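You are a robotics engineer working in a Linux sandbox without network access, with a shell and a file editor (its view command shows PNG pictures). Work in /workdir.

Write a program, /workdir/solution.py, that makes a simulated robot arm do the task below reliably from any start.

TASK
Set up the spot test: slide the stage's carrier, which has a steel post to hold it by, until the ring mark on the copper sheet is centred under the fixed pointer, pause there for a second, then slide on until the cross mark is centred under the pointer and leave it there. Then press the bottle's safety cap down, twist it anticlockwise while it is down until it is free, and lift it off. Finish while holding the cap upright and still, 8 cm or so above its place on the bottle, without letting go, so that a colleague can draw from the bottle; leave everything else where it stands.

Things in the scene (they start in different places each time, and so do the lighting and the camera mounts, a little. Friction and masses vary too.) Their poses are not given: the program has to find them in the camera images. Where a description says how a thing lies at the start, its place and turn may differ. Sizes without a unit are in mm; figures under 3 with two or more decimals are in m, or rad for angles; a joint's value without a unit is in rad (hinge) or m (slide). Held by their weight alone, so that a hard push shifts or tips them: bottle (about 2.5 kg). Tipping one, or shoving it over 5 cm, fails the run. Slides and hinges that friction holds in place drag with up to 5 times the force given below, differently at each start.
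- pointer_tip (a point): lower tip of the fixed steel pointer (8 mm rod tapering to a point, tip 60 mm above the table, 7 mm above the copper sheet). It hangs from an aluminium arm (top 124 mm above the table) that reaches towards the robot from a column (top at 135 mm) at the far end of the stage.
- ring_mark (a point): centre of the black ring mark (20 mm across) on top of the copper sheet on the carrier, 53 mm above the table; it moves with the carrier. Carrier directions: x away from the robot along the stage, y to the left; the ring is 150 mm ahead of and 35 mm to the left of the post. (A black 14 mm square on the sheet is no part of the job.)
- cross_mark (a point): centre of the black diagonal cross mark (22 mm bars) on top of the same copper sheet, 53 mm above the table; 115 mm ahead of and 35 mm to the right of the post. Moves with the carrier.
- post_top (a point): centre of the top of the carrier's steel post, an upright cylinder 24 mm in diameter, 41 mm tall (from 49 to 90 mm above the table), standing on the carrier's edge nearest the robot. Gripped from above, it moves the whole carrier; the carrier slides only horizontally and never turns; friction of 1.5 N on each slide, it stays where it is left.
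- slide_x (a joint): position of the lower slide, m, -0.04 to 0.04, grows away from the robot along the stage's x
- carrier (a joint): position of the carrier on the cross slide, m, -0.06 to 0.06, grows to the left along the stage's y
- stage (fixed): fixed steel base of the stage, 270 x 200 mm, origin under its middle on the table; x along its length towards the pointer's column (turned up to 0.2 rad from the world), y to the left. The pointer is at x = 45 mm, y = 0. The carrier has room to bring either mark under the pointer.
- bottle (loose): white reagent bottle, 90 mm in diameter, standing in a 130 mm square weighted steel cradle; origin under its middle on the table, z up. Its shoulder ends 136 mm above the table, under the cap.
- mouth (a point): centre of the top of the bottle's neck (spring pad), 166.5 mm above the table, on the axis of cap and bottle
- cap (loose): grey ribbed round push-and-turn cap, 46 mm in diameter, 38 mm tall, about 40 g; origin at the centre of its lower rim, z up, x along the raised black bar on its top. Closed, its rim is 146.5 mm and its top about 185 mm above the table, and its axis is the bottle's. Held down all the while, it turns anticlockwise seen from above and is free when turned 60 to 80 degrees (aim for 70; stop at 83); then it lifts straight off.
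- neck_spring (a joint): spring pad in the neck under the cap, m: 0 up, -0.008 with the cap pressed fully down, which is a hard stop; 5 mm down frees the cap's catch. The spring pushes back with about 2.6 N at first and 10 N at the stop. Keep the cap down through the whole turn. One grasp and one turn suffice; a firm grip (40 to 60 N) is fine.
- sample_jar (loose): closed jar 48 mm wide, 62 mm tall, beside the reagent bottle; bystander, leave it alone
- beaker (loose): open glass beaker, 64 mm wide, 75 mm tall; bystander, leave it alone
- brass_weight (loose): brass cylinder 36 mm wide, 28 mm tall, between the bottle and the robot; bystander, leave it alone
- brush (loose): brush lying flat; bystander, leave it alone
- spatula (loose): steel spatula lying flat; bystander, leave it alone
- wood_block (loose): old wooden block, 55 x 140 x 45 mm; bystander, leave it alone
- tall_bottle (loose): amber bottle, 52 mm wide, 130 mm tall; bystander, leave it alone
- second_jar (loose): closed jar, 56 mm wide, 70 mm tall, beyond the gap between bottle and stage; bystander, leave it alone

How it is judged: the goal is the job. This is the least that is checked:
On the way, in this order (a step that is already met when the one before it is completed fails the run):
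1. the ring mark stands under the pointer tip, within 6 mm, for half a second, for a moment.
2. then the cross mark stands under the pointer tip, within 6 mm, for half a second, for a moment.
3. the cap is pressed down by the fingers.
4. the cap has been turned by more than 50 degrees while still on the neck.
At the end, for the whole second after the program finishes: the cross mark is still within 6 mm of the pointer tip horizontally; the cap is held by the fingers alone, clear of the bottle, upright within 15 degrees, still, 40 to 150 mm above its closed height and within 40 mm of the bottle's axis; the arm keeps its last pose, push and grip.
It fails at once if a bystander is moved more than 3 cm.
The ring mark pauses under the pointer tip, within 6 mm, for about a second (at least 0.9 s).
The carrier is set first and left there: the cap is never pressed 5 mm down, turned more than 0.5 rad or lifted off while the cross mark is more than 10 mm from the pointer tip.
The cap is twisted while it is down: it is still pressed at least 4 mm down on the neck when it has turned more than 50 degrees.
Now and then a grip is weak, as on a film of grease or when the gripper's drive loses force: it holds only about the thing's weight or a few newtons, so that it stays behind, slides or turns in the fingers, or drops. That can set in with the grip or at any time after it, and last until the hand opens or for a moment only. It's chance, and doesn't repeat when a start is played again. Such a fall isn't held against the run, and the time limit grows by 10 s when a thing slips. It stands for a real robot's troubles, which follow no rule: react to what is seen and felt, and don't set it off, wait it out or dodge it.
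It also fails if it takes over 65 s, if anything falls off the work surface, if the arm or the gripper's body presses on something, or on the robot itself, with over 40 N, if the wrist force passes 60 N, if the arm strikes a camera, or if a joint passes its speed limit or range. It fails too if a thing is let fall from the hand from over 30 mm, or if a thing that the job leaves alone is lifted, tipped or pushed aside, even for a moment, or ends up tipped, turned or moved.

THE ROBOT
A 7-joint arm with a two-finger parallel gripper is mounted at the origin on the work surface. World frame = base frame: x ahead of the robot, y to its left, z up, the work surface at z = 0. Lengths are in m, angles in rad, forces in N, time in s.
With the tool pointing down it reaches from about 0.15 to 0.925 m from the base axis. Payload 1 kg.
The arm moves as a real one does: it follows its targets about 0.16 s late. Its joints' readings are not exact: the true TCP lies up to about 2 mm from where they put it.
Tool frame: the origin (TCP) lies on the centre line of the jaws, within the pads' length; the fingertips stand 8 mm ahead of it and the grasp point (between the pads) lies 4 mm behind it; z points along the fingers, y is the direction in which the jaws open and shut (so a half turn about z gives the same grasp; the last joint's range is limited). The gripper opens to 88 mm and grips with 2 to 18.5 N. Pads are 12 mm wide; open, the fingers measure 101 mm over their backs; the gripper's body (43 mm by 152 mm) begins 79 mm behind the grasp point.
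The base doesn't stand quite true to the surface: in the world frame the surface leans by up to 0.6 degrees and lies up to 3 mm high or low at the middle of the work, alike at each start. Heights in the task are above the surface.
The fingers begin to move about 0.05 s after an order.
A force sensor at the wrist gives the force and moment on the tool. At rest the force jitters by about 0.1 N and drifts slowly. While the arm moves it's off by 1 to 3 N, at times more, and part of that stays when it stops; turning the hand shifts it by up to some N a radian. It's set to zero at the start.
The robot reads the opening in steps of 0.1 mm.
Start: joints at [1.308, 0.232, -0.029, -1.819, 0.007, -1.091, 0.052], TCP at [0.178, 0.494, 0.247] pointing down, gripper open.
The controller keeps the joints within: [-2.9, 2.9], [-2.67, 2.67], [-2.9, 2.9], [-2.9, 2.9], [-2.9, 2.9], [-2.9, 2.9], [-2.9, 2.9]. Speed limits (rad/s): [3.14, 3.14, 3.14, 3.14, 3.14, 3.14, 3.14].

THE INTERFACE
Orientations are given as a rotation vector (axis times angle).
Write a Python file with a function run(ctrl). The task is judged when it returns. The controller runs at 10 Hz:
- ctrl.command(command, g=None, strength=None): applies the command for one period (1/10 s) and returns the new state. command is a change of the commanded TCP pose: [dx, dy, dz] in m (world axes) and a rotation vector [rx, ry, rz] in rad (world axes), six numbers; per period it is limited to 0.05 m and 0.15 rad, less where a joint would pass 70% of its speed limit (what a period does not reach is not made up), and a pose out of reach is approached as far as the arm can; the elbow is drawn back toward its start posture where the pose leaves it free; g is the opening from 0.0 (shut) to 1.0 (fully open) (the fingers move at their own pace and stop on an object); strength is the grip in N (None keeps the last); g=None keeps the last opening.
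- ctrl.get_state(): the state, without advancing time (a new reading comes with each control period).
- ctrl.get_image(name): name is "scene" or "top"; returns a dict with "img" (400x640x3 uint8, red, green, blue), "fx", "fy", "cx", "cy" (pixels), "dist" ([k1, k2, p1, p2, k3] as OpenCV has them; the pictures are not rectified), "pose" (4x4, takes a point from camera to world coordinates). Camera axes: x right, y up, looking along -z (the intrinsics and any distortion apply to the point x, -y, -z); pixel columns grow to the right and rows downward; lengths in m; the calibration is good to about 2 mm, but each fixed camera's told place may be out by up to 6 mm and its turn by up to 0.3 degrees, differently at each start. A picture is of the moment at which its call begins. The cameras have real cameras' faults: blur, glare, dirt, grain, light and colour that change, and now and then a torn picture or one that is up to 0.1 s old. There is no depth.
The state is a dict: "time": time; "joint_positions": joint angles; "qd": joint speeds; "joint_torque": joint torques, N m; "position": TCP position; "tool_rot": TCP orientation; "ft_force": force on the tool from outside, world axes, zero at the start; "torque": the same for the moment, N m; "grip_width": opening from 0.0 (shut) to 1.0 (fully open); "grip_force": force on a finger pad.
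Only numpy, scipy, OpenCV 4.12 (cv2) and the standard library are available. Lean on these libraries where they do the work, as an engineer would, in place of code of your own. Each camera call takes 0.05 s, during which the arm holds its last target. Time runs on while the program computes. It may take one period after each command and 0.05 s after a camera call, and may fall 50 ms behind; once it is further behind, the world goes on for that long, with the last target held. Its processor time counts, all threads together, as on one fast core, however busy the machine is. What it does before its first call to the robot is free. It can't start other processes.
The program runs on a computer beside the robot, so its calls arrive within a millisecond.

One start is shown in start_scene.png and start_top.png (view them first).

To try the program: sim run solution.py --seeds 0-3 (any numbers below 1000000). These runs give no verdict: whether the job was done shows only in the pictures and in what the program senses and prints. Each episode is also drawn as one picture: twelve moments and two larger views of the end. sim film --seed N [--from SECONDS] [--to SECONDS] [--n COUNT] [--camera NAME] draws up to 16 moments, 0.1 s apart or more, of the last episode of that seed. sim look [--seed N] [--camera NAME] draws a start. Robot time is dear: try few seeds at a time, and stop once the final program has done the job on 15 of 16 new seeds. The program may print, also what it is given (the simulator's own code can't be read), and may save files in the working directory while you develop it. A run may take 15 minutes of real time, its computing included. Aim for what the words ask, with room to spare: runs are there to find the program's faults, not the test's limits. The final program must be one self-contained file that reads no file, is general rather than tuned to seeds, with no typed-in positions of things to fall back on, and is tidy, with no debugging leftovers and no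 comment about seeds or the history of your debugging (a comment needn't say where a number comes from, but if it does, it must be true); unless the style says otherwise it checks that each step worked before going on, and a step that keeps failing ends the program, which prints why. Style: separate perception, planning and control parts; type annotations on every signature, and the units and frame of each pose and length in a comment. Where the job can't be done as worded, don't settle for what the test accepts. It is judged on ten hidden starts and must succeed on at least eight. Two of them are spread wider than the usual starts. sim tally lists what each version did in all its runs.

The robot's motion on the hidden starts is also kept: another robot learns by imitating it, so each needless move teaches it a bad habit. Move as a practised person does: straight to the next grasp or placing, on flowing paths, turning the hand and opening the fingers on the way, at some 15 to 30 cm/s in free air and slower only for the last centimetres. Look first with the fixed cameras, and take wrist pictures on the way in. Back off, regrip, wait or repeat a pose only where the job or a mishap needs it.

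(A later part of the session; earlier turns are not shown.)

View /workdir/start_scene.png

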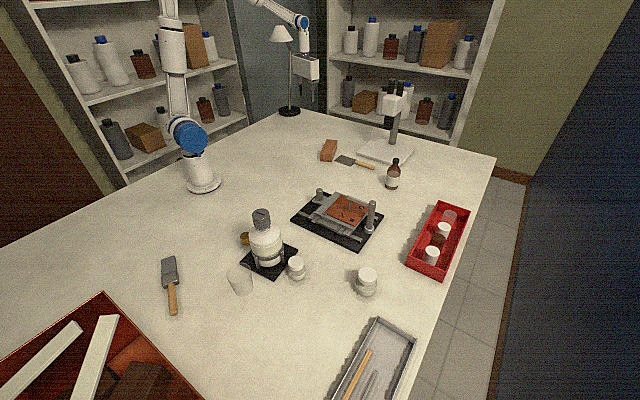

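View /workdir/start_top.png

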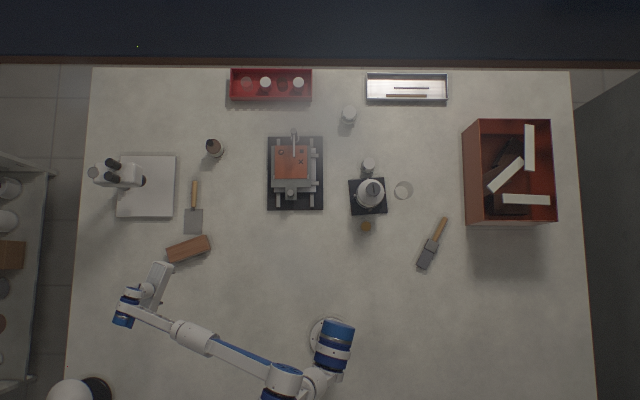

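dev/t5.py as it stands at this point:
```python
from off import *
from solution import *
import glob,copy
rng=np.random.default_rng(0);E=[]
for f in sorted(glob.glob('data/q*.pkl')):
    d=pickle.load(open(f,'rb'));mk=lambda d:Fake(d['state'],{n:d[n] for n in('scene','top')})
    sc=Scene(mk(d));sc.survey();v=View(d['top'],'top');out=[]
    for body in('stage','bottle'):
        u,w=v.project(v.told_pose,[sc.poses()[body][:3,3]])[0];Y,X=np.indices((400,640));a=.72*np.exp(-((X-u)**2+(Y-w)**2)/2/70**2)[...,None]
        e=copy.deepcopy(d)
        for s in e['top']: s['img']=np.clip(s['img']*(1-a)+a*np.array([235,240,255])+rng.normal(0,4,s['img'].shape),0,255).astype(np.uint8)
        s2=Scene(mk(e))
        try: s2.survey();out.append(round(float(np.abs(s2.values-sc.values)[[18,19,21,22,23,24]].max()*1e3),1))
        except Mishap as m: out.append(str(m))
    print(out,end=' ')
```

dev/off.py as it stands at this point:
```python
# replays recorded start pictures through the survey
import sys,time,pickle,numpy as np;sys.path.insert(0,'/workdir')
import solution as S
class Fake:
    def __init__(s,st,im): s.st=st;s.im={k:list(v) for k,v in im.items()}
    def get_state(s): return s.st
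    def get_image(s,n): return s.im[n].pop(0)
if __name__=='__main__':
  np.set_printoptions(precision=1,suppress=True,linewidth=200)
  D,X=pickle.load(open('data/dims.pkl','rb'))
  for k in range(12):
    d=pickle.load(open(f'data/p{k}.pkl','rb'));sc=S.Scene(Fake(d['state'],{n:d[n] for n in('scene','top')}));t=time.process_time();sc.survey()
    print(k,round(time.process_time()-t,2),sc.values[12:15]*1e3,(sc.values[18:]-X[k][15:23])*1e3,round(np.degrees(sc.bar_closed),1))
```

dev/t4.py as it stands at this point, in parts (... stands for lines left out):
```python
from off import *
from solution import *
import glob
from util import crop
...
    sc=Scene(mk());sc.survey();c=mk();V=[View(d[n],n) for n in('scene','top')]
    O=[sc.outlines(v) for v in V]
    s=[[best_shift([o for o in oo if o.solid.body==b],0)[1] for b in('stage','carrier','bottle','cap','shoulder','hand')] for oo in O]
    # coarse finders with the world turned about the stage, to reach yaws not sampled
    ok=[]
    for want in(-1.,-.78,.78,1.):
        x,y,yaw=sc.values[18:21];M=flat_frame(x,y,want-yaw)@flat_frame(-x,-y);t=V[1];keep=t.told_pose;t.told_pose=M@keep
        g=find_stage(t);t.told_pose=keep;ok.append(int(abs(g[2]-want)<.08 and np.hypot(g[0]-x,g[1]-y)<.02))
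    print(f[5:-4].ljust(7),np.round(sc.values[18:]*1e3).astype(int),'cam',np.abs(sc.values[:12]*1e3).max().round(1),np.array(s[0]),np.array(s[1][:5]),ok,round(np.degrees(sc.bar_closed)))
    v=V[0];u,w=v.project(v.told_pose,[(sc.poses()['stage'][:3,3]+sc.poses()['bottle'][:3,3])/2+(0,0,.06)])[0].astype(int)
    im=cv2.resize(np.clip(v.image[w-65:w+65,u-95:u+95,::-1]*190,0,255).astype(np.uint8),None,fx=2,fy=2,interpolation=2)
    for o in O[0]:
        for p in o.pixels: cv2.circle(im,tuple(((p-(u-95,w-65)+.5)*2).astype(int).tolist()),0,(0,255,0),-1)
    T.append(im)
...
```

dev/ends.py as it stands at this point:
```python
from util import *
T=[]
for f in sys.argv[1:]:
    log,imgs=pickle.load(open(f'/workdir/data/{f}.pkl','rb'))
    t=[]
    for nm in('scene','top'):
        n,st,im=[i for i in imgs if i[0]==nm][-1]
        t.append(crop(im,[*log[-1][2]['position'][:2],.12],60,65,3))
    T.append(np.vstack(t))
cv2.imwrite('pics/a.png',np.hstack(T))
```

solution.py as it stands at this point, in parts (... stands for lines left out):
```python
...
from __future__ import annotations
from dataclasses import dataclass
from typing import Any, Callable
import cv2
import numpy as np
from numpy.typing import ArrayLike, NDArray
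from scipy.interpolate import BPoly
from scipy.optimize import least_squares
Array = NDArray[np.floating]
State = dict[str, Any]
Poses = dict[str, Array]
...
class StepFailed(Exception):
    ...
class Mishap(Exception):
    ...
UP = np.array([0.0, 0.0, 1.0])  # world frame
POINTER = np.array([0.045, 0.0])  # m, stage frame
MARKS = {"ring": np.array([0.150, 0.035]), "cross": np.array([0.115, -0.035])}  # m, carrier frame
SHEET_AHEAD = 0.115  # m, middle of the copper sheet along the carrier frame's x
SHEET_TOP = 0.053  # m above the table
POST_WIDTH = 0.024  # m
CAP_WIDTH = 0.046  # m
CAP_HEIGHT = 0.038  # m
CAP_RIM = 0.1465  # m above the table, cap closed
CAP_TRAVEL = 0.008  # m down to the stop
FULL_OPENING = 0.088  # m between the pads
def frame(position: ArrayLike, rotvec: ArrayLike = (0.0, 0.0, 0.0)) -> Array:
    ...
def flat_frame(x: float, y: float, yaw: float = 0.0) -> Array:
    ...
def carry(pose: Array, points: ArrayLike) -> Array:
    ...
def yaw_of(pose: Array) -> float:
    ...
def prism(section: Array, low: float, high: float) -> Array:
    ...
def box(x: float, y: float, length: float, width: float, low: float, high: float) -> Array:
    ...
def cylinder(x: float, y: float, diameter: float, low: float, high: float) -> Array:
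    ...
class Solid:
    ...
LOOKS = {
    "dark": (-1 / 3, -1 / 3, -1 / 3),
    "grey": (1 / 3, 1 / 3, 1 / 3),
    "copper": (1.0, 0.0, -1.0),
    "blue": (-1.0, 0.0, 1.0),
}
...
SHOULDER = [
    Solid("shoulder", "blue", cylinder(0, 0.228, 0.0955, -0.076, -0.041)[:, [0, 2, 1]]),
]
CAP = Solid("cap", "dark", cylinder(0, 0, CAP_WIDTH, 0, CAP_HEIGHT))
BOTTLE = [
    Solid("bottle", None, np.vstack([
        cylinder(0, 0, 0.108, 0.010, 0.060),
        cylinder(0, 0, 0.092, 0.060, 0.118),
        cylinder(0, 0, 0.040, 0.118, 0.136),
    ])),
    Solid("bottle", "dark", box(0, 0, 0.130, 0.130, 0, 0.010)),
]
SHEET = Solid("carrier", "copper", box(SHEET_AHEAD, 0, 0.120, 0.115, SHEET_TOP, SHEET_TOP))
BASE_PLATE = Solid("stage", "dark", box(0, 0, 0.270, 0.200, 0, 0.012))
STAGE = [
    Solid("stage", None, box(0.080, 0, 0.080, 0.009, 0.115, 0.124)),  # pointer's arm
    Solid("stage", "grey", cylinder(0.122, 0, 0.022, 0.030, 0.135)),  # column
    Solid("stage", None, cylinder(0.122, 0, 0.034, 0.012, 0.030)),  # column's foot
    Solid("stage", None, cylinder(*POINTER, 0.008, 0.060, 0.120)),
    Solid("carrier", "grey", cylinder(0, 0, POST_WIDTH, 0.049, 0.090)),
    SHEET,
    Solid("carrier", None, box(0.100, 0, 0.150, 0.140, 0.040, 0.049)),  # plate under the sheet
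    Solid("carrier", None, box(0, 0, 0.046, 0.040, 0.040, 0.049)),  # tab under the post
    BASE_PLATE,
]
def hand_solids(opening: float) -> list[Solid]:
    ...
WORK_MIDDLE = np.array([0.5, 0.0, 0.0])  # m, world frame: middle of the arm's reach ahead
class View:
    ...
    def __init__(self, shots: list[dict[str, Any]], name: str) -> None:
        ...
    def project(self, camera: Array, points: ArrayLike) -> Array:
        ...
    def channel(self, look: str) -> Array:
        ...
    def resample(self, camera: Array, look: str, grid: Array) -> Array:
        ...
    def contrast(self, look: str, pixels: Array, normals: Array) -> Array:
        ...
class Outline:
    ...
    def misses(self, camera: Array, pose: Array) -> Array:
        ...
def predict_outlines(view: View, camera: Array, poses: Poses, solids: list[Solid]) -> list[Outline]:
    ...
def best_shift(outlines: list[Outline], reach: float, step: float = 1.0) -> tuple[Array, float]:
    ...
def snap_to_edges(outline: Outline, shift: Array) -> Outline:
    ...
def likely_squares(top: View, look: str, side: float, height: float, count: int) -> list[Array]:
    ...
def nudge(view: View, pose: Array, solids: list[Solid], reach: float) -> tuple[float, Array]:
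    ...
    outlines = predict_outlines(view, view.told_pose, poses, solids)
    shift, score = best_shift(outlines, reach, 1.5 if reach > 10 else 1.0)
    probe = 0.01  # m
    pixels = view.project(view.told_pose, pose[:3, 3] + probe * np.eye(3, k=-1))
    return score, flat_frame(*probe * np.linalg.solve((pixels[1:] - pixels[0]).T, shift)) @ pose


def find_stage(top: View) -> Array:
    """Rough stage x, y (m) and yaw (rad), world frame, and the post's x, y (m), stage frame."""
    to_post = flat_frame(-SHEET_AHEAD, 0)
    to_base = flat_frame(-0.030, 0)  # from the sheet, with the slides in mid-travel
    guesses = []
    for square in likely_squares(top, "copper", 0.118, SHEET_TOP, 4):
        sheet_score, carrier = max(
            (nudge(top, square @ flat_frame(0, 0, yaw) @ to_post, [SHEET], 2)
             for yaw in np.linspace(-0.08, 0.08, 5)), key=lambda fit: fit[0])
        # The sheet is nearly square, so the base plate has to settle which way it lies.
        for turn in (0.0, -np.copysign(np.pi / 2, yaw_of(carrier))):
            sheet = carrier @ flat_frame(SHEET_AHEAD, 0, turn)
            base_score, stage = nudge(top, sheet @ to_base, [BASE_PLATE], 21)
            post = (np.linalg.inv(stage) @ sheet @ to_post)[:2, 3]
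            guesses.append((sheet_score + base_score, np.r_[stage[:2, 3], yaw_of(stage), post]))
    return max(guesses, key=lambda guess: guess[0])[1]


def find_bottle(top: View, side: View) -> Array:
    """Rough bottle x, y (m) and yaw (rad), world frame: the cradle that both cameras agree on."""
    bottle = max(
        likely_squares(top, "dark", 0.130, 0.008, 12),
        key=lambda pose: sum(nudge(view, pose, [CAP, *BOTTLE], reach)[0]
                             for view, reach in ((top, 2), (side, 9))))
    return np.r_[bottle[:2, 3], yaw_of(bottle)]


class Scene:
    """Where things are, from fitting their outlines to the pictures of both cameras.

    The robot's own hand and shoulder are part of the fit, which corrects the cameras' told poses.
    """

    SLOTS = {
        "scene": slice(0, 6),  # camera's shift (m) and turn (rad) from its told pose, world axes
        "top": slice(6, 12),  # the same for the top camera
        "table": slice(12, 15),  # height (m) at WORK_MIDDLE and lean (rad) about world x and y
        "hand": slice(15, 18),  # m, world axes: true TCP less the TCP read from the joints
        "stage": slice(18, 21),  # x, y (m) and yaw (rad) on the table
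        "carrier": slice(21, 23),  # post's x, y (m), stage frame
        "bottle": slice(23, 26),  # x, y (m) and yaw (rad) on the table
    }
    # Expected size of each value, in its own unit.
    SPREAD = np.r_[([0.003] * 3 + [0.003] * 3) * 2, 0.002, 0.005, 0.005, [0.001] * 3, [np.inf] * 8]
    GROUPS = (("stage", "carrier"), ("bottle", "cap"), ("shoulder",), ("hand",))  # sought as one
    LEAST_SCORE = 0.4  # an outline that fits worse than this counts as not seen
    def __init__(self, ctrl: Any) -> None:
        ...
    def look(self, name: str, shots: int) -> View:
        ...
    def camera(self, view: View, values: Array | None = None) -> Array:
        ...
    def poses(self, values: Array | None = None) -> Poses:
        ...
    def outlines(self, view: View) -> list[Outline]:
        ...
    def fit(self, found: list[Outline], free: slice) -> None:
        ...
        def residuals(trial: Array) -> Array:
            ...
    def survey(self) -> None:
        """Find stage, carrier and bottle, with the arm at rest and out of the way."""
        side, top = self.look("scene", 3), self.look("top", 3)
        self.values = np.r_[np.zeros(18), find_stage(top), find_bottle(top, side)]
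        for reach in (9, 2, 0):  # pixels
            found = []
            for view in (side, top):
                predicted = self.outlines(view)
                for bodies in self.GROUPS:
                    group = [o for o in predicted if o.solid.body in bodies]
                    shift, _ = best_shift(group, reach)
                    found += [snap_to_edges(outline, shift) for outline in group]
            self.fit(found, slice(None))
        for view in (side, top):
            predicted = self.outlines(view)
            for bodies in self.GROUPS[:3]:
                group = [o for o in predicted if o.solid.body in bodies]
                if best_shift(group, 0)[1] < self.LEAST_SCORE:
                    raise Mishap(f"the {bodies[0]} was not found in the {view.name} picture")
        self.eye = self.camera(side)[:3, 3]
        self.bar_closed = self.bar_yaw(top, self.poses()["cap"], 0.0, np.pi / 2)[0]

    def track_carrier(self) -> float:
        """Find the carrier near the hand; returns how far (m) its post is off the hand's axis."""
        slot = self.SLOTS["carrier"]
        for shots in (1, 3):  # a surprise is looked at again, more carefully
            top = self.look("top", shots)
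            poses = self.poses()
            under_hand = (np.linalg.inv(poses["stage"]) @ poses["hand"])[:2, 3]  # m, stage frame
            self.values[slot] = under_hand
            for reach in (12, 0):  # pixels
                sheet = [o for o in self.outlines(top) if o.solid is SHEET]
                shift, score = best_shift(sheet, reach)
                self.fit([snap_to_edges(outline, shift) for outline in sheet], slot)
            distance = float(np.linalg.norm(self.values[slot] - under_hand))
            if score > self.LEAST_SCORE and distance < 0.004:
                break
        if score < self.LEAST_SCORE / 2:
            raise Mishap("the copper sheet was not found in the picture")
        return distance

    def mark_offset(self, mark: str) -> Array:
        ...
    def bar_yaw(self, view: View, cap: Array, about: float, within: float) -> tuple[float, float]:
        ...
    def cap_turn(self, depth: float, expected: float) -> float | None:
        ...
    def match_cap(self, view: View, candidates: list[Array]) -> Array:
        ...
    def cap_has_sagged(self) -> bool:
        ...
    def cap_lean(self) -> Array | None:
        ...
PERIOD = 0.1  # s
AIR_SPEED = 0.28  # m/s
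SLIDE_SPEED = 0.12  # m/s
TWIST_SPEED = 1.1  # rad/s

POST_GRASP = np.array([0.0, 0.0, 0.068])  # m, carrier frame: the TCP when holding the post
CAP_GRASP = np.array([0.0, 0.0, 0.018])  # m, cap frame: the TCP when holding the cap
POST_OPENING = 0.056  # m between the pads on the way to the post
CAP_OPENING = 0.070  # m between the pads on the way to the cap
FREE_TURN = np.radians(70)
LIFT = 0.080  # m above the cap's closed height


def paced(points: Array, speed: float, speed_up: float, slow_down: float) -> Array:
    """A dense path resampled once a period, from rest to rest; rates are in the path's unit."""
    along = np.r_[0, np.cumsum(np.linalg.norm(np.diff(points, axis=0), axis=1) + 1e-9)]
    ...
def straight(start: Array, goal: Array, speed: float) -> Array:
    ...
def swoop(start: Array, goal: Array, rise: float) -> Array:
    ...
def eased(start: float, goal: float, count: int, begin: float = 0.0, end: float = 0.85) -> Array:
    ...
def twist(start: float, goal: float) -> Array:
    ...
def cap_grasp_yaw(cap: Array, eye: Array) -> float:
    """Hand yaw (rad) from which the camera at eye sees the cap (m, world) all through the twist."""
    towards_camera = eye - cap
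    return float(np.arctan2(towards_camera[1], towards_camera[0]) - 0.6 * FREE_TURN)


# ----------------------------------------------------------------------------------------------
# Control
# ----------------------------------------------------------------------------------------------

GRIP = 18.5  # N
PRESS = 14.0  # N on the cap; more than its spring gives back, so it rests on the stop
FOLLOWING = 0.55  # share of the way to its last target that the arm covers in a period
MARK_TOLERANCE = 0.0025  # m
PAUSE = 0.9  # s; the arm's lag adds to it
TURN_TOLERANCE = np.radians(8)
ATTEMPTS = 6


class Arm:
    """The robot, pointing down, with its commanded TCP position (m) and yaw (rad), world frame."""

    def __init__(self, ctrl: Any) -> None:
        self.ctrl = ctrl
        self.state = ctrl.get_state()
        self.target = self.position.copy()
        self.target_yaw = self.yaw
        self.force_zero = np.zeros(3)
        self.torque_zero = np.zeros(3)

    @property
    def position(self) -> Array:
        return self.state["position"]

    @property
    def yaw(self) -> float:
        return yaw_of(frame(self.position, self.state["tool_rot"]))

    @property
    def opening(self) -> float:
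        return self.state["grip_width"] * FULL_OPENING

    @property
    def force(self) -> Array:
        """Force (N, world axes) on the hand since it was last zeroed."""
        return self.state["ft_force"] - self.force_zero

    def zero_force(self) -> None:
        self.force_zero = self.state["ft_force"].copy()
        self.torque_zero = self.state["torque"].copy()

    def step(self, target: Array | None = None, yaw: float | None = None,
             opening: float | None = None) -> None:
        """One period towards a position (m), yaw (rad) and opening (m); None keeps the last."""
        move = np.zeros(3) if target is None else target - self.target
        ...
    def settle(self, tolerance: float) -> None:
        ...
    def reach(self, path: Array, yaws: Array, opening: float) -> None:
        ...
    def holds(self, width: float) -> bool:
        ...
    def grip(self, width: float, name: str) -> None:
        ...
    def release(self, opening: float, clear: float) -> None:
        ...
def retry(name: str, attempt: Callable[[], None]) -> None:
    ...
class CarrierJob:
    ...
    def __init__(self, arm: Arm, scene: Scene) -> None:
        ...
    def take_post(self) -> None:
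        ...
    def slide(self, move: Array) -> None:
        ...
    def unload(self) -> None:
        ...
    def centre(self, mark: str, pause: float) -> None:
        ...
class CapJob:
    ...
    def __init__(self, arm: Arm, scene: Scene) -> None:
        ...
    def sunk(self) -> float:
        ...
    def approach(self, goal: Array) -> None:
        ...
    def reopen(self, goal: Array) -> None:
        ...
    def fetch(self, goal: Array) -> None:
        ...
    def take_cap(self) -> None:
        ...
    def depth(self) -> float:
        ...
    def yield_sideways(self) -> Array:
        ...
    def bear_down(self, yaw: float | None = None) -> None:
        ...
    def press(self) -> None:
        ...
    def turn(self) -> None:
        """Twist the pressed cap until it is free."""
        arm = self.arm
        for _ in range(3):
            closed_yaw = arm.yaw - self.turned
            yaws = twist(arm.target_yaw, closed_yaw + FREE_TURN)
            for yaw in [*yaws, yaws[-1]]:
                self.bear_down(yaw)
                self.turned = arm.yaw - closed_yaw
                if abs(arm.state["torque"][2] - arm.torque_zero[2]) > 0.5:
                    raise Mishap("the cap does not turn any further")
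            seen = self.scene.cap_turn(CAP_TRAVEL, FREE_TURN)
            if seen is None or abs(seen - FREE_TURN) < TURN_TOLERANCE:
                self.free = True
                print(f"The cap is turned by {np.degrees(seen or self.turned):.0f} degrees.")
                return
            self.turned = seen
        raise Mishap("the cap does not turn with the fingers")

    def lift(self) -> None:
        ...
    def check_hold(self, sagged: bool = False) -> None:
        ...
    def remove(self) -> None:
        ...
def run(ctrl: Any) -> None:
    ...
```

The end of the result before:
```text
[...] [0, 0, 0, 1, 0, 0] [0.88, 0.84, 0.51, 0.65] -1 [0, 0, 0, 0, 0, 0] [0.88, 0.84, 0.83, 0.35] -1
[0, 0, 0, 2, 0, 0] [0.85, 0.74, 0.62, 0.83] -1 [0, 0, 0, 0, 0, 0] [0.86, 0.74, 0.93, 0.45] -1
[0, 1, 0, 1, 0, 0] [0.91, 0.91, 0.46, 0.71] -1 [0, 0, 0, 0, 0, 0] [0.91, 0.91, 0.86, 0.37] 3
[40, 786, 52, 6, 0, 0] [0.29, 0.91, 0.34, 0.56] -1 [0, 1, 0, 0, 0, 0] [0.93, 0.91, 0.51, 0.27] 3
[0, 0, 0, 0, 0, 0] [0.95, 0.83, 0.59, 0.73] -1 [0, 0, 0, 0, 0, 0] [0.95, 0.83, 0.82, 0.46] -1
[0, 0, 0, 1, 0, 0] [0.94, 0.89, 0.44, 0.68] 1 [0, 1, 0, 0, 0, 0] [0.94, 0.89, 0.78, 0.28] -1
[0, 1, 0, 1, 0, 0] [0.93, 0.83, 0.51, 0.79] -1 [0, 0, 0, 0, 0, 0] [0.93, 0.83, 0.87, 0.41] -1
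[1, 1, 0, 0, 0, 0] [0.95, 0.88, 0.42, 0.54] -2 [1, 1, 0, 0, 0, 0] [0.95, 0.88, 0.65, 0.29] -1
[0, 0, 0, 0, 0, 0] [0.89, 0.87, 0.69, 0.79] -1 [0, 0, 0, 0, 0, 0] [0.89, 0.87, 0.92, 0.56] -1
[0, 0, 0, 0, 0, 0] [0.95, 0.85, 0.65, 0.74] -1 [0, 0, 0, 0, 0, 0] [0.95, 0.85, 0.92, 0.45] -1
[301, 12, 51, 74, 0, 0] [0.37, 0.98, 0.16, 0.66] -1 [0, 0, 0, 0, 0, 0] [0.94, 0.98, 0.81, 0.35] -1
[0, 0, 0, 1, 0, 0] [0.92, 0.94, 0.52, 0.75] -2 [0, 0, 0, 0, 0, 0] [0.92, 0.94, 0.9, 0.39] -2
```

```bash
cd /workdir; python3 - <<'E'
s=open('solution.py').read()
a=s.index("        for view in (side, top):\n            predicted = self.outlines(view)\n            for bodies in self.GROUPS[:3]");b=s.index("        self.eye = self.camera(side)")
s=s[:a]+'''        per_view = [self.outlines(view) for view in (side, top)]
        for bodies in self.GROUPS[:3]:
            scores = [best_shift([o for o in outlines if o.solid.body in bodies], 0)[1]
                      for outlines in per_view]
            if np.mean(scores) < self.LEAST_SCORE:
                raise Mishap(f"the {bodies[0]} was not found in the pictures")
'''+s[b:]
s=s.replace("def find_stage(top: View)","def find_stage(top: View, side: View)").replace("find_stage(top)","find_stage(top, side)")
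s=s.replace('''            guesses.append((sheet_score + base_score, np.r_[stage[:2, 3], yaw_of(stage), post]))
''','''            score = sheet_score + base_score + nudge(side, stage, [BASE_PLATE], 9)[0]
            guesses.append((score, np.r_[stage[:2, 3], yaw_of(stage), post]))
''').replace("SHEET_TOP, 4)","SHEET_TOP, 5)").replace("LEAST_SCORE = 0.4","LEAST_SCORE = 0.45").replace("LEAST_SCORE / 2","LEAST_SCORE / 3")
open('solution.py','w').write(s)
s=open('dev/t4.py').read().replace("g=find_stage(t);","k2=V[0].told_pose;V[0].told_pose=M@k2;g=find_stage(t,V[0]);V[0].told_pose=k2;");open('dev/t4.py','w').write(s)
E
OMP_NUM_THREADS=1 python3 dev/t5.py; echo; OMP_NUM_THREADS=1 python3 dev/t4.py | cut -c1-58,124- ; OMP_NUM_THREADS=1 python3 dev/off.py | tail -4; python3 -m pyflakes solution.py; awk 'length>100' solution.py; sed -n '/^class Scene/,/^# Planning/p' solution.py
```

```text
[1.9, 0.3] [0.7, 0.4] [0.9, 0.6] [0.5, 0.4] [1.0, 0.5] [1.0, 0.6] [0.7, 0.5] [0.9, 0.3] [0.6, 0.7] [0.5, 0.2] [0.4, 0.5] [0.7, 0.2] [1.1, 0.4] [1.7, 0.3] [0.7, 0.4] [0.7, 0.6] [0.4, 0.4] [1.4, 0.6] [1.1, 0.3] [0.6, 0.6] [0.4, 0.4] [0.3, 0.2] [0.8, 0.3] [0.7, 0.3] 
q14588  [ 563  272  486 -114   32  630 -220  -81] cam 3.5  1, 1] 1
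q17     [ 652   83 -430  -90  -15  689 -191  -60] cam 3.8  1, 1] -2
q18323  [ 553  209  313  -57   -8  484 -179  196] cam 3.0  1, 1] -1
q24545  [ 548   80    9  -62   -9  544 -120   94] cam 3.7  1, 1] -2
q25789  [ 612  114  270  -74   42  501 -188   91] cam 5.3  1, 1] 1
q27445  [ 632  156  -96  -92   41  443 -233 -199] cam 3.5  1, 1] -1
q33364  [ 513   85  123  -55   31  451 -293 -391] cam 4.5  1, 1] -1
q37275  [ 536  216  355 -124  -12  544 -147 -234] cam 4.1  1, 1] -1
q38137  [ 517  163  -62 -104   50  512 -209 -348] cam 4.9  1, 1] 1
q39433  [ 472  328  343  -55   15  617 -174 -285] cam 2.7  1, 1] 1
q49537  [ 581   73 -387  -84   22  544 -282  -36] cam 4.9  1, 1] -1
q49595  [ 540  104 -517  -69   45  638 -298  113] cam 2.7  1, 1] -1
q61008  [ 577  227  440 -104   -1  684 -113  265] cam 2.8  1, 1] -1
q62124  [ 516  176  490  -61   52  507 -269  307] cam 6.2  1, 1] -1
q62644  [ 617  121  -79 -111   -1  536 -287   29] cam 2.4  1, 1] 1
q62851  [ 605  185 -137 -102   19  560 -112 -340] cam 5.5  1, 1] -1
q64576  [ 615  181 -389 -124  -20  496  -64  -55] cam 6.0  1, 1] 1
q72757  [ 553  240  249  -77   -6  472 -134 -136] cam 3.9  1, 1] 1
q76915  [ 593  280  706  -70   17  588 -237  142] cam 6.4  1, 1] -1
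q77336  [ 623  135 -392  -75    0  498 -113  256] cam 5.6  1, 1] -2
q79115  [ 624  106 -103  -67   31  546 -223  244] cam 5.2  1, 1] -1
q85530  [ 514  162 -428  -86   19  560 -218  -35] cam 3.2  1, 1] -1
q88887  [ 555  220  123  -64   53  613 -115  179] cam 4.4  1, 1] 1
q91836  [ 501  182  -23  -73   -2  565 -302  295] cam 3.4  1, 1] -2
8 0.61 [-2.8 -2.7 -2.4] [ 0.3  0.4  0.3 -0.1 -0.2  0.2 -0.2 -0.8] 1.1
9 0.62 [-3.   0.8 -3.3] [ 0.2  0.8  0.1 -0.1 -0.3 -0.1  0.3 -0.4] 1.1
10 0.56 [-2.5 -2.2 -4.8] [ 0.   0.6 -0.4  0.1 -0.4 -0.1  0.4 -0.3] 1.1
11 0.56 [-3.7 -0.7 -1.1] [-0.   0.6  0.1  0.1 -0.1 -0.2 -0.  -1.5] -0.6
class Scene:
    """Where things are, from fitting their outlines to the pictures of both cameras.

    The robot's own hand and shoulder are part of the fit, which corrects the cameras' told poses.
    """

    SLOTS = {
        "scene": slice(0, 6),  # camera's shift (m) and turn (rad) from its told pose, world axes
        "top": slice(6, 12),  # the same for the top camera
        "table": slice(12, 15),  # height (m) at WORK_MIDDLE and lean (rad) about world x and y
        "hand": slice(15, 18),  # m, world axes: true TCP less the TCP read from the joints
        "stage": slice(18, 21),  # x, y (m) and yaw (rad) on the table
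        "carrier": slice(21, 23),  # post's x, y (m), stage frame
        "bottle": slice(23, 26),  # x, y (m) and yaw (rad) on the table
    }
    # Expected size of each value, in its own unit.
    SPREAD = np.r_[([0.003] * 3 + [0.003] * 3) * 2, 0.002, 0.005, 0.005, [0.001] * 3, [np.inf] * 8]
    GROUPS = (("stage", "carrier"), ("bottle", "cap"), ("shoulder",), ("hand",))  # sought as one
    LEAST_SCORE = 0.45  # an outline that fits worse than this counts as not seen

    def __init__(self, ctrl: Any) -> None:
        self.ctrl = ctrl
        self.state = ctrl.get_state()  # the robot when the last picture was taken
        self.values = np.zeros(len(self.SPREAD))
        self.eye = np.zeros(3)  # m, world frame: the scene camera
        self.bar_closed = 0.0  # rad, bottle frame: yaw of the closed cap's bar

    def look(self, name: str, shots: int) -> View:
        """A fresh view from a camera."""
        self.state = self.ctrl.get_state()
        return View([self.ctrl.get_image(name) for _ in range(shots)], name)

    def camera(self, view: View, values: Array | None = None) -> Array:
        """Corrected pose of a view's camera."""
        error = (self.values if values is None else values)[self.SLOTS[view.name]]
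        pose = frame(view.told_pose[:3, 3] + error[:3], error[3:])
        pose[:3, :3] = pose[:3, :3] @ view.told_pose[:3, :3]
        return pose

    def poses(self, values: Array | None = None) -> Poses:
        """World poses of all bodies; the cap is taken to be on the bottle."""
        part = {name: (self.values if values is None else values)[slot]
                for name, slot in self.SLOTS.items()}
        height, *lean = part["table"]
        table = frame(WORK_MIDDLE + height * UP, (*lean, 0.0)) @ frame(-WORK_MIDDLE)
        stage, bottle = (table @ flat_frame(*part[name]) for name in ("stage", "bottle"))
        return {
            "table": table,
            "stage": stage,
            "carrier": stage @ flat_frame(*part["carrier"]),
            "bottle": bottle,
            "cap": bottle @ frame(CAP_RIM * UP),
            "hand": frame(self.state["position"] + part["hand"], self.state["tool_rot"]),
            "shoulder": flat_frame(0, 0, self.state["joint_positions"][0]),
        }

    def outlines(self, view: View) -> list[Outline]:
        """Predicted outlines of everything in a view."""
        hand = hand_solids(self.state["grip_width"] * FULL_OPENING)
        solids = [*hand, *SHOULDER, CAP, *BOTTLE, *STAGE]
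        return predict_outlines(view, self.camera(view), self.poses(), solids)

    def fit(self, found: list[Outline], free: slice) -> None:
        """Adjust some of the values so that the outlines lie on the edges found for them."""
        values = self.values.copy()
        views = {outline.view for outline in found}

        def residuals(trial: Array) -> Array:
            values[free] = trial
            poses = self.poses(values)
            cameras = {view: self.camera(view, values) for view in views}
            misses = [o.misses(cameras[o.view], poses[o.solid.body]) for o in found]
            return np.concatenate([*misses, values / self.SPREAD])

        self.values[free] = least_squares(residuals, self.values[free], method="lm", x_scale=1e-3,
                                          xtol=1e-4, ftol=1e-3).x

    def survey(self) -> None:
        """Find stage, carrier and bottle, with the arm at rest and out of the way."""
        side, top = self.look("scene", 3), self.look("top", 3)
        self.values = np.r_[np.zeros(18), find_stage(top, side), find_bottle(top, side)]
        for reach in (9, 2, 0):  # pixels
            found = []
            for view in (side, top):
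                predicted = self.outlines(view)
                for bodies in self.GROUPS:
                    group = [o for o in predicted if o.solid.body in bodies]
                    shift, _ = best_shift(group, reach)
                    found += [snap_to_edges(outline, shift) for outline in group]
            self.fit(found, slice(None))
        per_view = [self.outlines(view) for view in (side, top)]
        for bodies in self.GROUPS[:3]:
            scores = [best_shift([o for o in outlines if o.solid.body in bodies], 0)[1]
                      for outlines in per_view]
            if np.mean(scores) < self.LEAST_SCORE:
                raise Mishap(f"the {bodies[0]} was not found in the pictures")
        self.eye = self.camera(side)[:3, 3]
        self.bar_closed = self.bar_yaw(top, self.poses()["cap"], 0.0, np.pi / 2)[0]

    def track_carrier(self) -> float:
        """Find the carrier near the hand; returns how far (m) its post is off the hand's axis."""
        slot = self.SLOTS["carrier"]
        for shots in (1, 3):  # a surprise is looked at again, more carefully
            top = self.look("top", shots)
            poses = self.poses()
            under_hand = (np.linalg.inv(poses["stage"]) @ poses["hand"])[:2, 3]  # m, stage frame
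            self.values[slot] = under_hand
            for reach in (12, 0):  # pixels
                sheet = [o for o in self.outlines(top) if o.solid is SHEET]
                shift, score = best_shift(sheet, reach)
                self.fit([snap_to_edges(outline, shift) for outline in sheet], slot)
            distance = float(np.linalg.norm(self.values[slot] - under_hand))
            if score > self.LEAST_SCORE and distance < 0.004:
                break
        if score < self.LEAST_SCORE / 3:
            raise Mishap("the copper sheet was not found in the picture")
        return distance

    def mark_offset(self, mark: str) -> Array:
        """The move (m, world axes) of the carrier that puts a mark under the pointer."""
        offset = POINTER - MARKS[mark] - self.values[self.SLOTS["carrier"]]
        return self.poses()["stage"][:3, :2] @ offset

    def bar_yaw(self, view: View, cap: Array, about: float, within: float) -> tuple[float, float]:
        """Yaw (rad, in the given cap pose's frame) of the bar on the cap, and its score (to 1)."""
        ticks = np.arange(-20, 21) * 0.001  # m
        xs, ys = np.meshgrid(ticks, ticks)
        lid = carry(cap, np.dstack([xs, ys, np.full_like(xs, CAP_HEIGHT)]))
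        patch = view.resample(self.camera(view), "dark", lid)
        xs, ys = xs[4:-4, 4:-4], ys[4:-4, 4:-4]
        mask = (np.hypot(xs, ys) < 0.016).astype(np.float32)
        yaws = about + np.arange(-within, within, 0.03)
        scores = []
        for yaw in yaws:
            bar = np.exp(-((ys * np.cos(yaw) - xs * np.sin(yaw)) / 0.0025) ** 2).astype(np.float32)
            match = cv2.matchTemplate(patch, bar, cv2.TM_CCOEFF_NORMED, mask=mask)
            scores.append(np.nan_to_num(match, posinf=0.0).max())
        return float(yaws[np.argmax(scores)]), float(max(scores))

    def cap_turn(self, depth: float, expected: float) -> float | None:
        """How far (rad) the cap, pressed by depth (m), is seen to be turned; None if unclear."""
        cap = self.poses()["cap"] @ frame(-depth * UP)
        for shots in (1, 3):  # a surprise is looked at again, more carefully
            side = self.look("scene", shots)
            yaw, score = self.bar_yaw(side, cap, self.bar_closed + expected, 1.3)
            if score > 0.45 and abs(yaw - self.bar_closed - expected) < 0.1:
                break
        return yaw - self.bar_closed if score > 0.45 else None

    def match_cap(self, view: View, candidates: list[Array]) -> Array:
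        """Score (to 1) of each of some world poses of the cap in a view."""
        poses, camera = self.poses(), self.camera(view)
        solids = [*hand_solids(self.state["grip_width"] * FULL_OPENING), CAP]
        scores = []
        for cap in candidates:
            outlines = predict_outlines(view, camera, {**poses, "cap": cap}, solids)
            scores.append(best_shift([o for o in outlines if o.solid is CAP], 0.5, 0.5)[1])
        return np.array(scores)

    def cap_has_sagged(self) -> bool:
        """Whether the lifted cap is seen to hang lower in the fingers than it was gripped."""
        sags = np.arange(-0.003, 0.028, 0.003)  # m
        for shots in (1, 3):
            side = self.look("scene", shots)
            rim = self.state["position"] - CAP_GRASP  # m, world frame
            scores = self.match_cap(side, [frame(rim - sag * UP) for sag in sags])
            if scores[sags > 0.007].max() < scores[sags < 0.004].max() + 0.1:
                return False
        return True

    def cap_lean(self) -> Array | None:
        """How a fallen cap sits on the neck: its middle's offset (m, world axes); None if gone."""
        seated = self.poses()["cap"]
        pivot = frame(-0.008 * UP)  # cap frame: a leaning cap is tipped about this point
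        candidates = [seated] + [
            seated @ pivot @ flat_frame(0, 0, way) @ frame(0.005 * UP, (0, tilt, 0))
            @ np.linalg.inv(pivot)
            for tilt in (0.3, 0.45) for way in np.arange(0, 2 * np.pi, np.pi / 8)]
        scores = np.min([self.match_cap(self.look(name, 3), candidates)
                         for name in ("scene", "top")], axis=0)
        if scores.max() < 0.45:
            return None
        middle = CAP_HEIGHT / 2 * UP
        return (carry(candidates[scores.argmax()], middle) - carry(seated, middle)) * (1, 1, 0)


# ----------------------------------------------------------------------------------------------
# Planning
```

```bash
cd /workdir; python3 - <<'E'
s=open('solution.py').read()
s=s.replace('''                break
        return yaw - self.bar_closed if score > 0.45 else None
''','''                return yaw - self.bar_closed
        return yaw - self.bar_closed if score > 0.6 else None
''')
s=s.replace("if scores[sags > 0.007].max() < scores[sags < 0.004].max() + 0.1:","if scores[sags > 0.007].max() < max(scores[sags < 0.004].max() + 0.1, self.LEAST_SCORE):")
s=s.replace("        if scores.max() < 0.45:","        if scores.max() < self.LEAST_SCORE:")
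s=s.replace('            "table": table,\n','').replace("np.r_[([0.003] * 3 + [0.003] * 3) * 2, 0.002","np.r_[[0.003] * 12, 0.002")
s=s.replace("""    # Expected size of each value, in its own unit.""","""    # Expected size of each value, in its own unit; nothing is assumed about where things stand.""")
s=s.replace("TURN_TOLERANCE = np.radians(8)","TURN_TOLERANCE = np.radians(8)  # rad").replace("FREE_TURN = np.radians(70)","FREE_TURN = np.radians(70)  # rad, anticlockwise from closed")
s=s.replace('''    def position(self) -> Array:
''','''    def position(self) -> Array:
        """Measured TCP position (m, world frame)."""
''').replace('''    def yaw(self) -> float:
''','''    def yaw(self) -> float:
        """Measured yaw of the hand (rad, world frame)."""
''').replace('''    def opening(self) -> float:
''','''    def opening(self) -> float:
        """Measured distance between the pads (m)."""
''').replace('''    def zero_force(self) -> None:
''','''    def zero_force(self) -> None:
        """Take the wrist sensor's present reading as no load."""
''')
s=s.replace('''                print(f"The cap is turned by {np.degrees(seen or self.turned):.0f} degrees.")
''','''                source, angle = ("wrist", self.turned) if seen is None else ("camera", seen)
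                print(f"The cap is turned by {np.degrees(angle):.0f} degrees, by the {source}.")
''')
open('solution.py','w').write(s)
E
awk 'length>100' solution.py; sim run solution.py --seeds 1000-1007
```

```text
seed 1000: ran (16.53 s, 0.58 s of it while the program computed)
  peaks (forces smoothed over 0.04 s; joint_speed as a share of its limit): {'wrist_N': 15.32, 'joint_speed': 0.32}
  printed:
    The ring is centred to 0.9 mm.
    The cross is centred to 1.1 mm.
    The cap is turned by 68 degrees, by the camera.
    Done: the cross is under the pointer and the cap is held above the bottle.
seed 1001: ran (18.89 s, 0.59 s of it while the program computed)
  peaks (forces smoothed over 0.04 s; joint_speed as a share of its limit): {'wrist_N': 18.3, 'joint_speed': 0.32}
  printed:
    The ring is centred to 0.8 mm.
    The cross is centred to 0.6 mm.
    taking off the cap: the cap slipped in the fingers while pressed
    The cap is turned by 73 degrees, by the camera.
    Done: the cross is under the pointer and the cap is held above the bottle.
seed 1002: ran (17.56 s, 0.61 s of it while the program computed)
  peaks (forces smoothed over 0.04 s; joint_speed as a share of its limit): {'wrist_N': 14.58, 'joint_speed': 0.32}
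  printed:
    The ring is centred to 0.4 mm.
    The cross is centred to 0.8 mm.
    The cap is turned by 66 degrees, by the camera.
    Done: the cross is under the pointer and the cap is held above the bottle.
seed 1003: ran (16.57 s, 0.62 s of it while the program computed)
  peaks (forces smoothed over 0.04 s; joint_speed as a share of its limit): {'wrist_N': 14.55, 'joint_speed': 0.36}
  printed:
    The ring is centred to 1.0 mm.
    The cross is centred to 0.7 mm.
    The cap is turned by 69 degrees, by the camera.
    Done: the cross is under the pointer and the cap is held above the bottle.
seed 1004: ran (20.26 s, 0.66 s of it while the program computed)
  peaks (forces smoothed over 0.04 s; joint_speed as a share of its limit): {'wrist_N': 16.74, 'joint_speed': 0.32}
  printed:
    The ring is centred to 1.4 mm.
    The cross is centred to 0.2 mm.
    taking off the cap: the cap slipped in the fingers while pressed
    taking off the cap: the cap slipped in the fingers while pressed
    The cap is turned by 68 degrees, by the camera.
    Done: the cross is under the pointer and the cap is held above the bottle.
seed 1005: ran (17.52 s, 0.57 s of it while the program computed)
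  peaks (forces smoothed over 0.04 s; joint_speed as a share of its limit): {'wrist_N': 14.71, 'joint_speed': 0.32}
  printed:
    The ring is centred to 1.0 mm.
    The cross is centred to 0.7 mm.
    The cap is turned by 69 degrees, by the camera.
    Done: the cross is under the pointer and the cap is held above the bottle.
seed 1006: ran (17.23 s, 0.58 s of it while the program computed)
  peaks (forces smoothed over 0.04 s; joint_speed as a share of its limit): {'wrist_N': 14.07, 'joint_speed': 0.31}
  printed:
    The ring is centred to 0.5 mm.
    The cross is centred to 0.5 mm.
    The cap is turned by 68 degrees, by the camera.
    Done: the cross is under the pointer and the cap is held above the bottle.
seed 1007: ran (17.02 s, 0.57 s of it while the program computed)
  peaks (forces smoothed over 0.04 s; joint_speed as a share of its limit): {'wrist_N': 13.66, 'joint_speed': 0.31}
  printed:
    The ring is centred to 0.8 mm.
    The cross is centred to 1.1 mm.
    The cap is turned by 68 degrees, by the camera.
    Done: the cross is under the pointer and the cap is held above the bottle.
seed 1000 drawn, picture: /workdir/pics/film_76_1000.png
seed 1001 drawn, picture: /workdir/pics/film_76_1001.png
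seed 1002 drawn, picture: /workdir/pics/film_76_1002.png
seed 1003 drawn, picture: /workdir/pics/film_76_1003.png
seed 1004 drawn, picture: /workdir/pics/film_76_1004.png
seed 1005 drawn, picture: /workdir/pics/film_76_1005.png
seed 1006 drawn, picture: /workdir/pics/film_76_1006.png
seed 1007 drawn, picture: /workdir/pics/film_76_1007.png
8 run
```

```bash
cd /workdir; sim run solution.py --seeds 1008-1015 | grep -v 'drawn\|printed'; sim tally | tail -4
python3 - <<'E'
import cv2,glob,numpy as np
T=[]
for s in range(1000,1016):
    im=cv2.imread(sorted(glob.glob(f'pics/film_*_{s}.png'))[-1]);h,w=im.shape[:2]
    c=cv2.resize(im[h-450:,600:][110:290,170:430],None,fx=2,fy=2,interpolation=cv2.INTER_CUBIC);cv2.putText(c,str(s),(5,22),0,.8,(0,0,255),2);T.append(c)
cv2.imwrite('pics/a.png',np.vstack([np.hstack(T[i:i+4]) for i in range(0,16,4)]))
E
```

View /workdir/pics/a.png

```text
seed 1008: ran (16.97 s, 0.62 s of it while the program computed)
  peaks (forces smoothed over 0.04 s; joint_speed as a share of its limit): {'wrist_N': 16.47, 'joint_speed': 0.32}
    The ring is centred to 1.0 mm.
    The cross is centred to 0.2 mm.
    The cap is turned by 66 degrees, by the camera.
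    Done: the cross is under the pointer and the cap is held above the bottle.
seed 1009: ran (16.66 s, 0.61 s of it while the program computed)
  peaks (forces smoothed over 0.04 s; joint_speed as a share of its limit): {'wrist_N': 13.94, 'joint_speed': 0.32}
    The ring is centred to 0.7 mm.
    The cross is centred to 0.3 mm.
    The cap is turned by 68 degrees, by the camera.
    Done: the cross is under the pointer and the cap is held above the bottle.
seed 1010: ran (16.82 s, 0.57 s of it while the program computed)
  peaks (forces smoothed over 0.04 s; joint_speed as a share of its limit): {'wrist_N': 15.13, 'joint_speed': 0.32}
    The ring is centred to 0.7 mm.
    The cross is centred to 0.7 mm.
    The cap is turned by 68 degrees, by the camera.
    Done: the cross is under the pointer and the cap is held above the bottle.
seed 1011: ran (16.32 s, 0.57 s of it while the program computed)
  peaks (forces smoothed over 0.04 s; joint_speed as a share of its limit): {'wrist_N': 14.2, 'joint_speed': 0.31}
    The ring is centred to 0.9 mm.
    The cross is centred to 0.6 mm.
    The cap is turned by 69 degrees, by the camera.
    Done: the cross is under the pointer and the cap is held above the bottle.
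seed 1012: ran (16.44 s, 0.59 s of it while the program computed)
  peaks (forces smoothed over 0.04 s; joint_speed as a share of its limit): {'wrist_N': 17.64, 'joint_speed': 0.32}
    The ring is centred to 0.4 mm.
    The cross is centred to 1.0 mm.
    The cap is turned by 69 degrees, by the camera.
    Done: the cross is under the pointer and the cap is held above the bottle.
seed 1013: ran (16.86 s, 0.61 s of it while the program computed)
  peaks (forces smoothed over 0.04 s; joint_speed as a share of its limit): {'wrist_N': 13.62, 'joint_speed': 0.31}
    The ring is centred to 0.9 mm.
    The cross is centred to 0.4 mm.
    The cap is turned by 71 degrees, by the camera.
    Done: the cross is under the pointer and the cap is held above the bottle.
seed 1014: ran (18.61 s, 0.51 s of it while the program computed)
  peaks (forces smoothed over 0.04 s; joint_speed as a share of its limit): {'wrist_N': 15.61, 'joint_speed': 0.32}
    The ring is centred to 0.9 mm.
    The cross is centred to 0.8 mm.
    taking off the cap: the cap slipped in the fingers while pressed
    The cap is turned by 66 degrees, by the camera.
    Done: the cross is under the pointer and the cap is held above the bottle.
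seed 1015: ran (16.42 s, 0.57 s of it while the program computed)
  peaks (forces smoothed over 0.04 s; joint_speed as a share of its limit): {'wrist_N': 14.47, 'joint_speed': 0.31}
    The ring is centred to 0.9 mm.
    The cross is centred to 0.6 mm.
    The cap is turned by 68 degrees, by the camera.
    Done: the cross is under the pointer and the cap is held above the bottle.
8 run
version 7, dev/logged.py: 6 runs, on seeds 15-20; peak wrist force 23 N, highest fall 106 mm, largest shift of a thing to be left alone 32 mm
version 8, dev/logged.py: 6 runs, on seeds 15-20; peak wrist force 20 N, highest fall 166 mm, largest shift of a thing to be left alone 5 mm
version 9, dev/probe.py: 24 runs, on seeds 500-523; peak wrist force 0 N, highest fall 0 mm, largest shift of a thing to be left alone 0 mm
version 10, solution.py as it stands: 16 runs, on seeds 1000-1015; peak wrist force 18 N, highest fall 0 mm, largest shift of a thing to be left alone 0 mm
```

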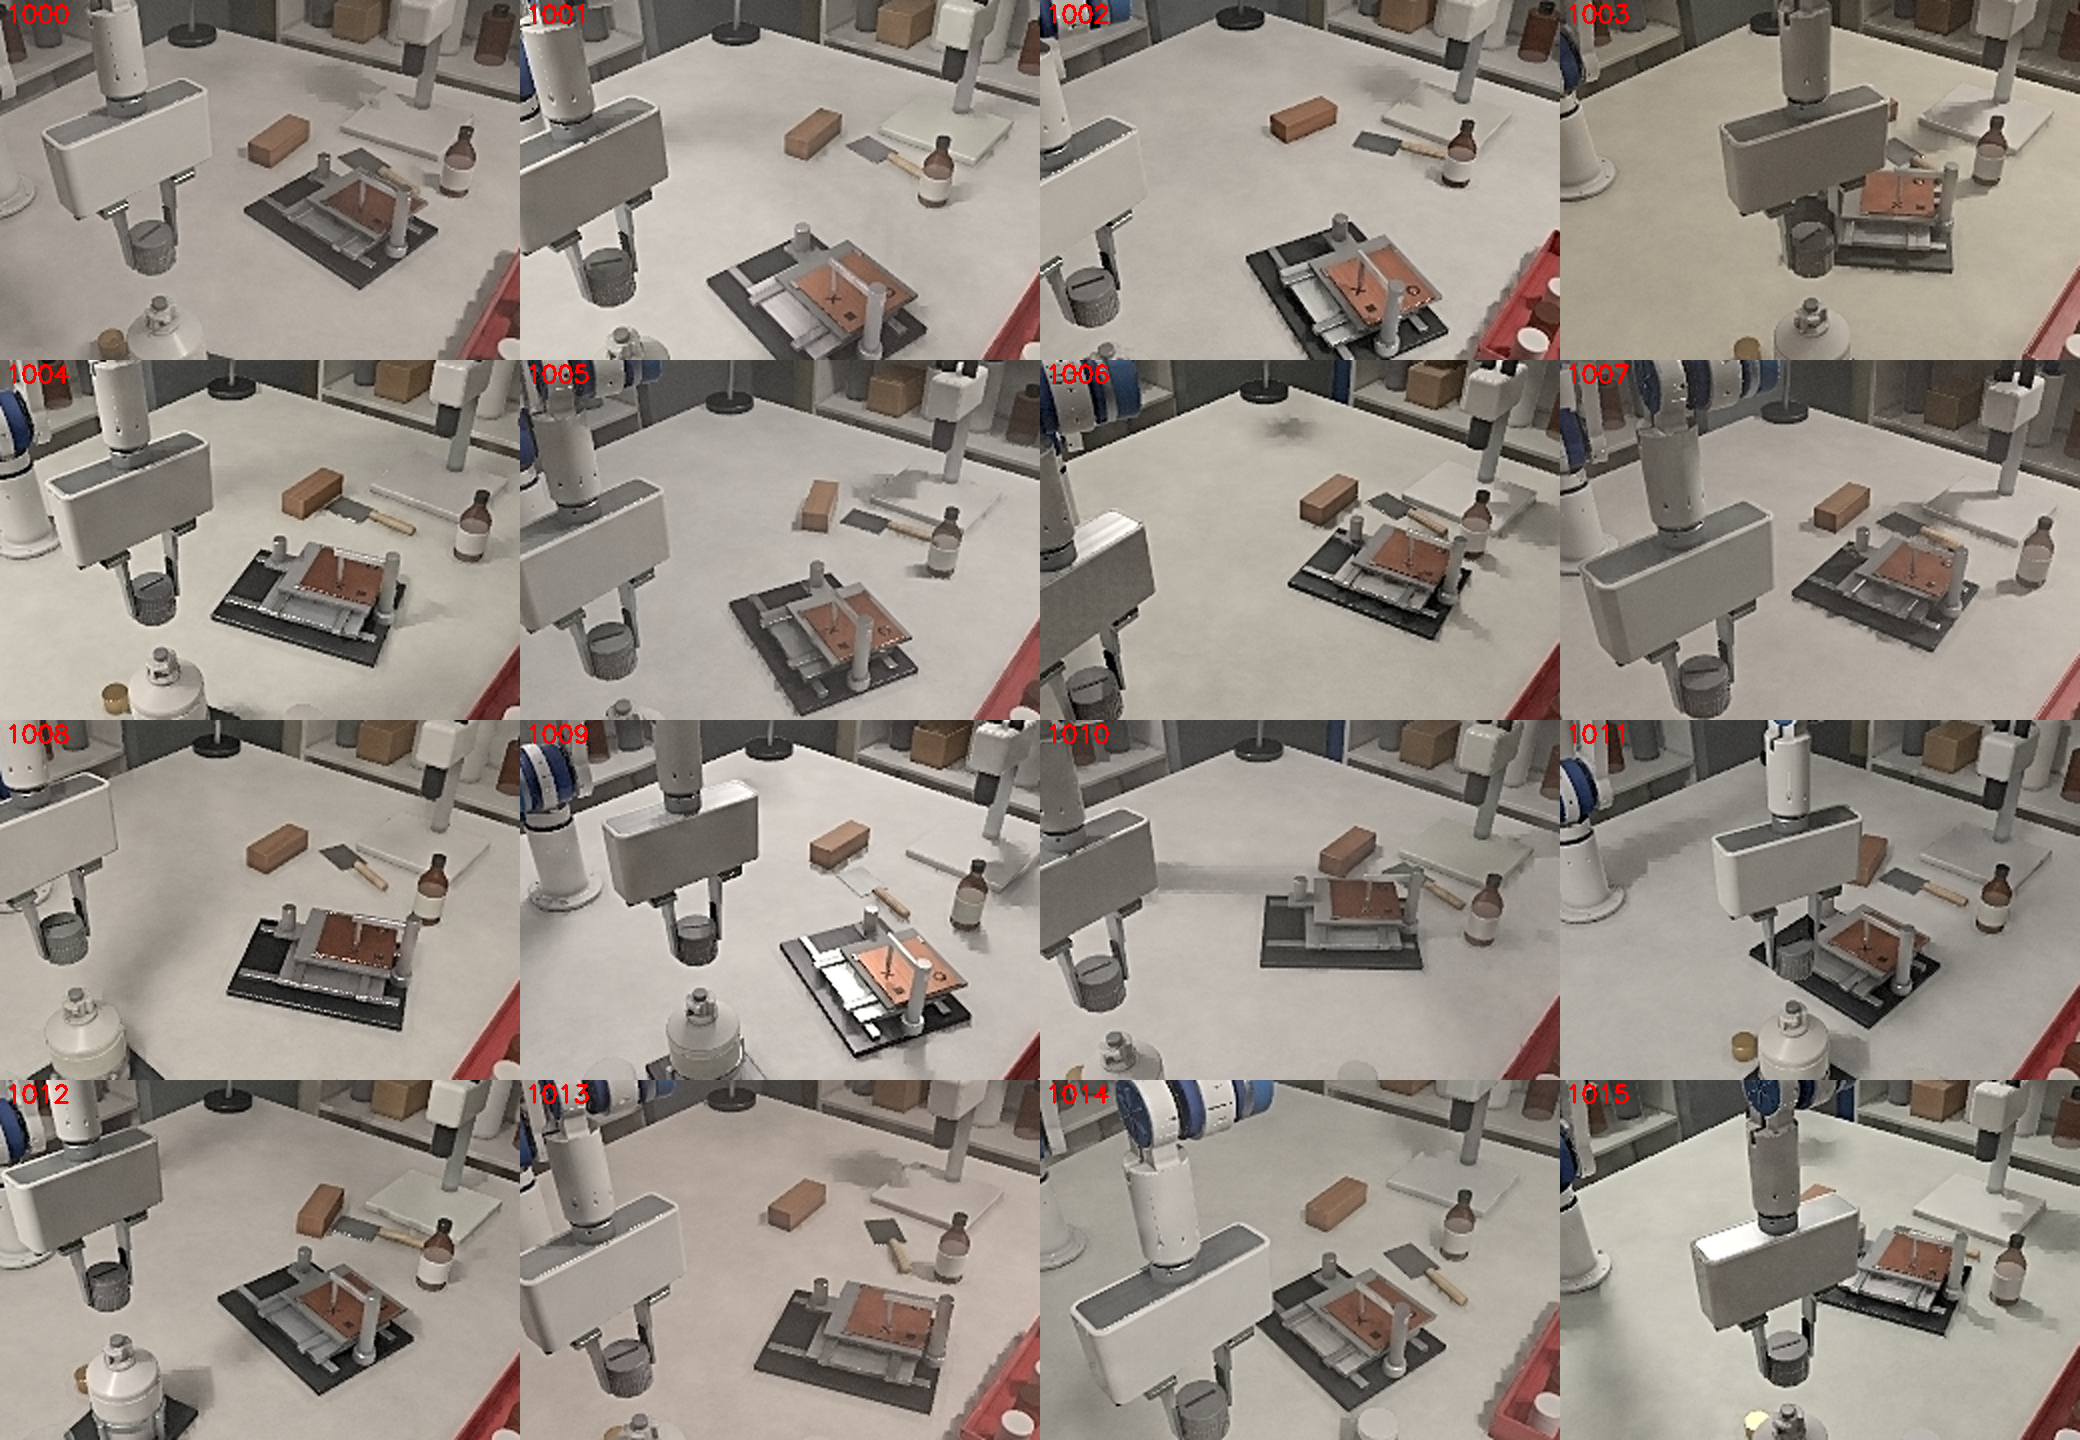

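```bash
cd /workdir; cat > dev/t7.py <<'E'
from off import *
from solution import *
for f in 'r307 r296 r925 r807 r569 r273'.split():
    log,imgs=pickle.load(open(f'data/{f}.pkl','rb'))
    c=Fake(imgs[0][1],{n:[i[2] for i in imgs[:6] if i[0]==n] for n in('scene','top')});sc=Scene(c);sc.survey()
    St=sc.poses()['stage'];t=np.array([l[2]['time'] for l in log]);P=np.array([l[2]['position'] for l in log])
    d=np.linalg.norm(P-carry(St,[*(POINTER-MARKS['ring']),.068]),axis=1);k=np.where(d<.006)[0];m=P[int(np.median(k))]
    still=t[np.linalg.norm(P-m,axis=1)<.001]
    sc.state=imgs[-1][1];v=View([imgs[-1][2]],'top');sc.values[21:23]=POINTER-MARKS['cross']
    for r in(4,0):
        o=[x for x in sc.outlines(v) if x.solid is SHEET];sh,_=best_shift(o,r);sc.fit([snap_to_edges(x,sh) for x in o],slice(21,23))
    print(f,'still at ring %.2f s'%(still[-1]-still[0]),'cross error at the end %.1f mm'%(1e3*np.linalg.norm(sc.mark_offset('cross'))))
E
OMP_NUM_THREADS=1 python3 dev/t7.py; sim tally | cut -c1-170; grep -n -i 'seed\|debug\|open(' solution.py; rm -rf __pycache__
```

```text
r307 still at ring 1.15 s cross error at the end 1.2 mm
r296 still at ring 1.35 s cross error at the end 0.7 mm
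r925 still at ring 1.45 s cross error at the end 1.7 mm
r807 still at ring 1.15 s cross error at the end 1.0 mm
r569 still at ring 1.35 s cross error at the end 0.8 mm
r273 still at ring 1.05 s cross error at the end 1.0 mm
version 1, dev/probe.py: 12 runs, on seeds 0-11; peak wrist force 0 N, highest fall 0 mm, largest shift of a thing to be left alone 0 mm
version 2, dev/calib.py: 3 runs, on seeds 12-14; peak wrist force 0 N, highest fall 0 mm, largest shift of a thing to be left alone 0 mm
version 3, dev/exp.py: 1 runs, on seeds 0; peak wrist force 23 N, highest fall 0 mm, largest shift of a thing to be left alone 0 mm
version 4, dev/logged.py: 4 runs, on seeds 1-4; peak wrist force 20 N, highest fall 0 mm, largest shift of a thing to be left alone 0 mm
version 5, dev/logged.py: 6 runs, on seeds 3-8; peak wrist force 18 N, highest fall 0 mm, largest shift of a thing to be left alone 0 mm
version 6, dev/logged.py: 6 runs, on seeds 15-20; peak wrist force 18 N, highest fall 110 mm, largest shift of a thing to be left alone 4 mm
version 7, dev/logged.py: 6 runs, on seeds 15-20; peak wrist force 23 N, highest fall 106 mm, largest shift of a thing to be left alone 32 mm
version 8, dev/logged.py: 6 runs, on seeds 15-20; peak wrist force 20 N, highest fall 166 mm, largest shift of a thing to be left alone 5 mm
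version 9, dev/probe.py: 24 runs, on seeds 500-523; peak wrist force 0 N, highest fall 0 mm, largest shift of a thing to be left alone 0 mm
version 10, solution.py as it stands: 16 runs, on seeds 1000-1015; peak wrist force 18 N, highest fall 0 mm, largest shift of a thing to be left alone 0 mm
797:    def reopen(self, goal: Array) -> None:
831:            self.reopen(goal)
```

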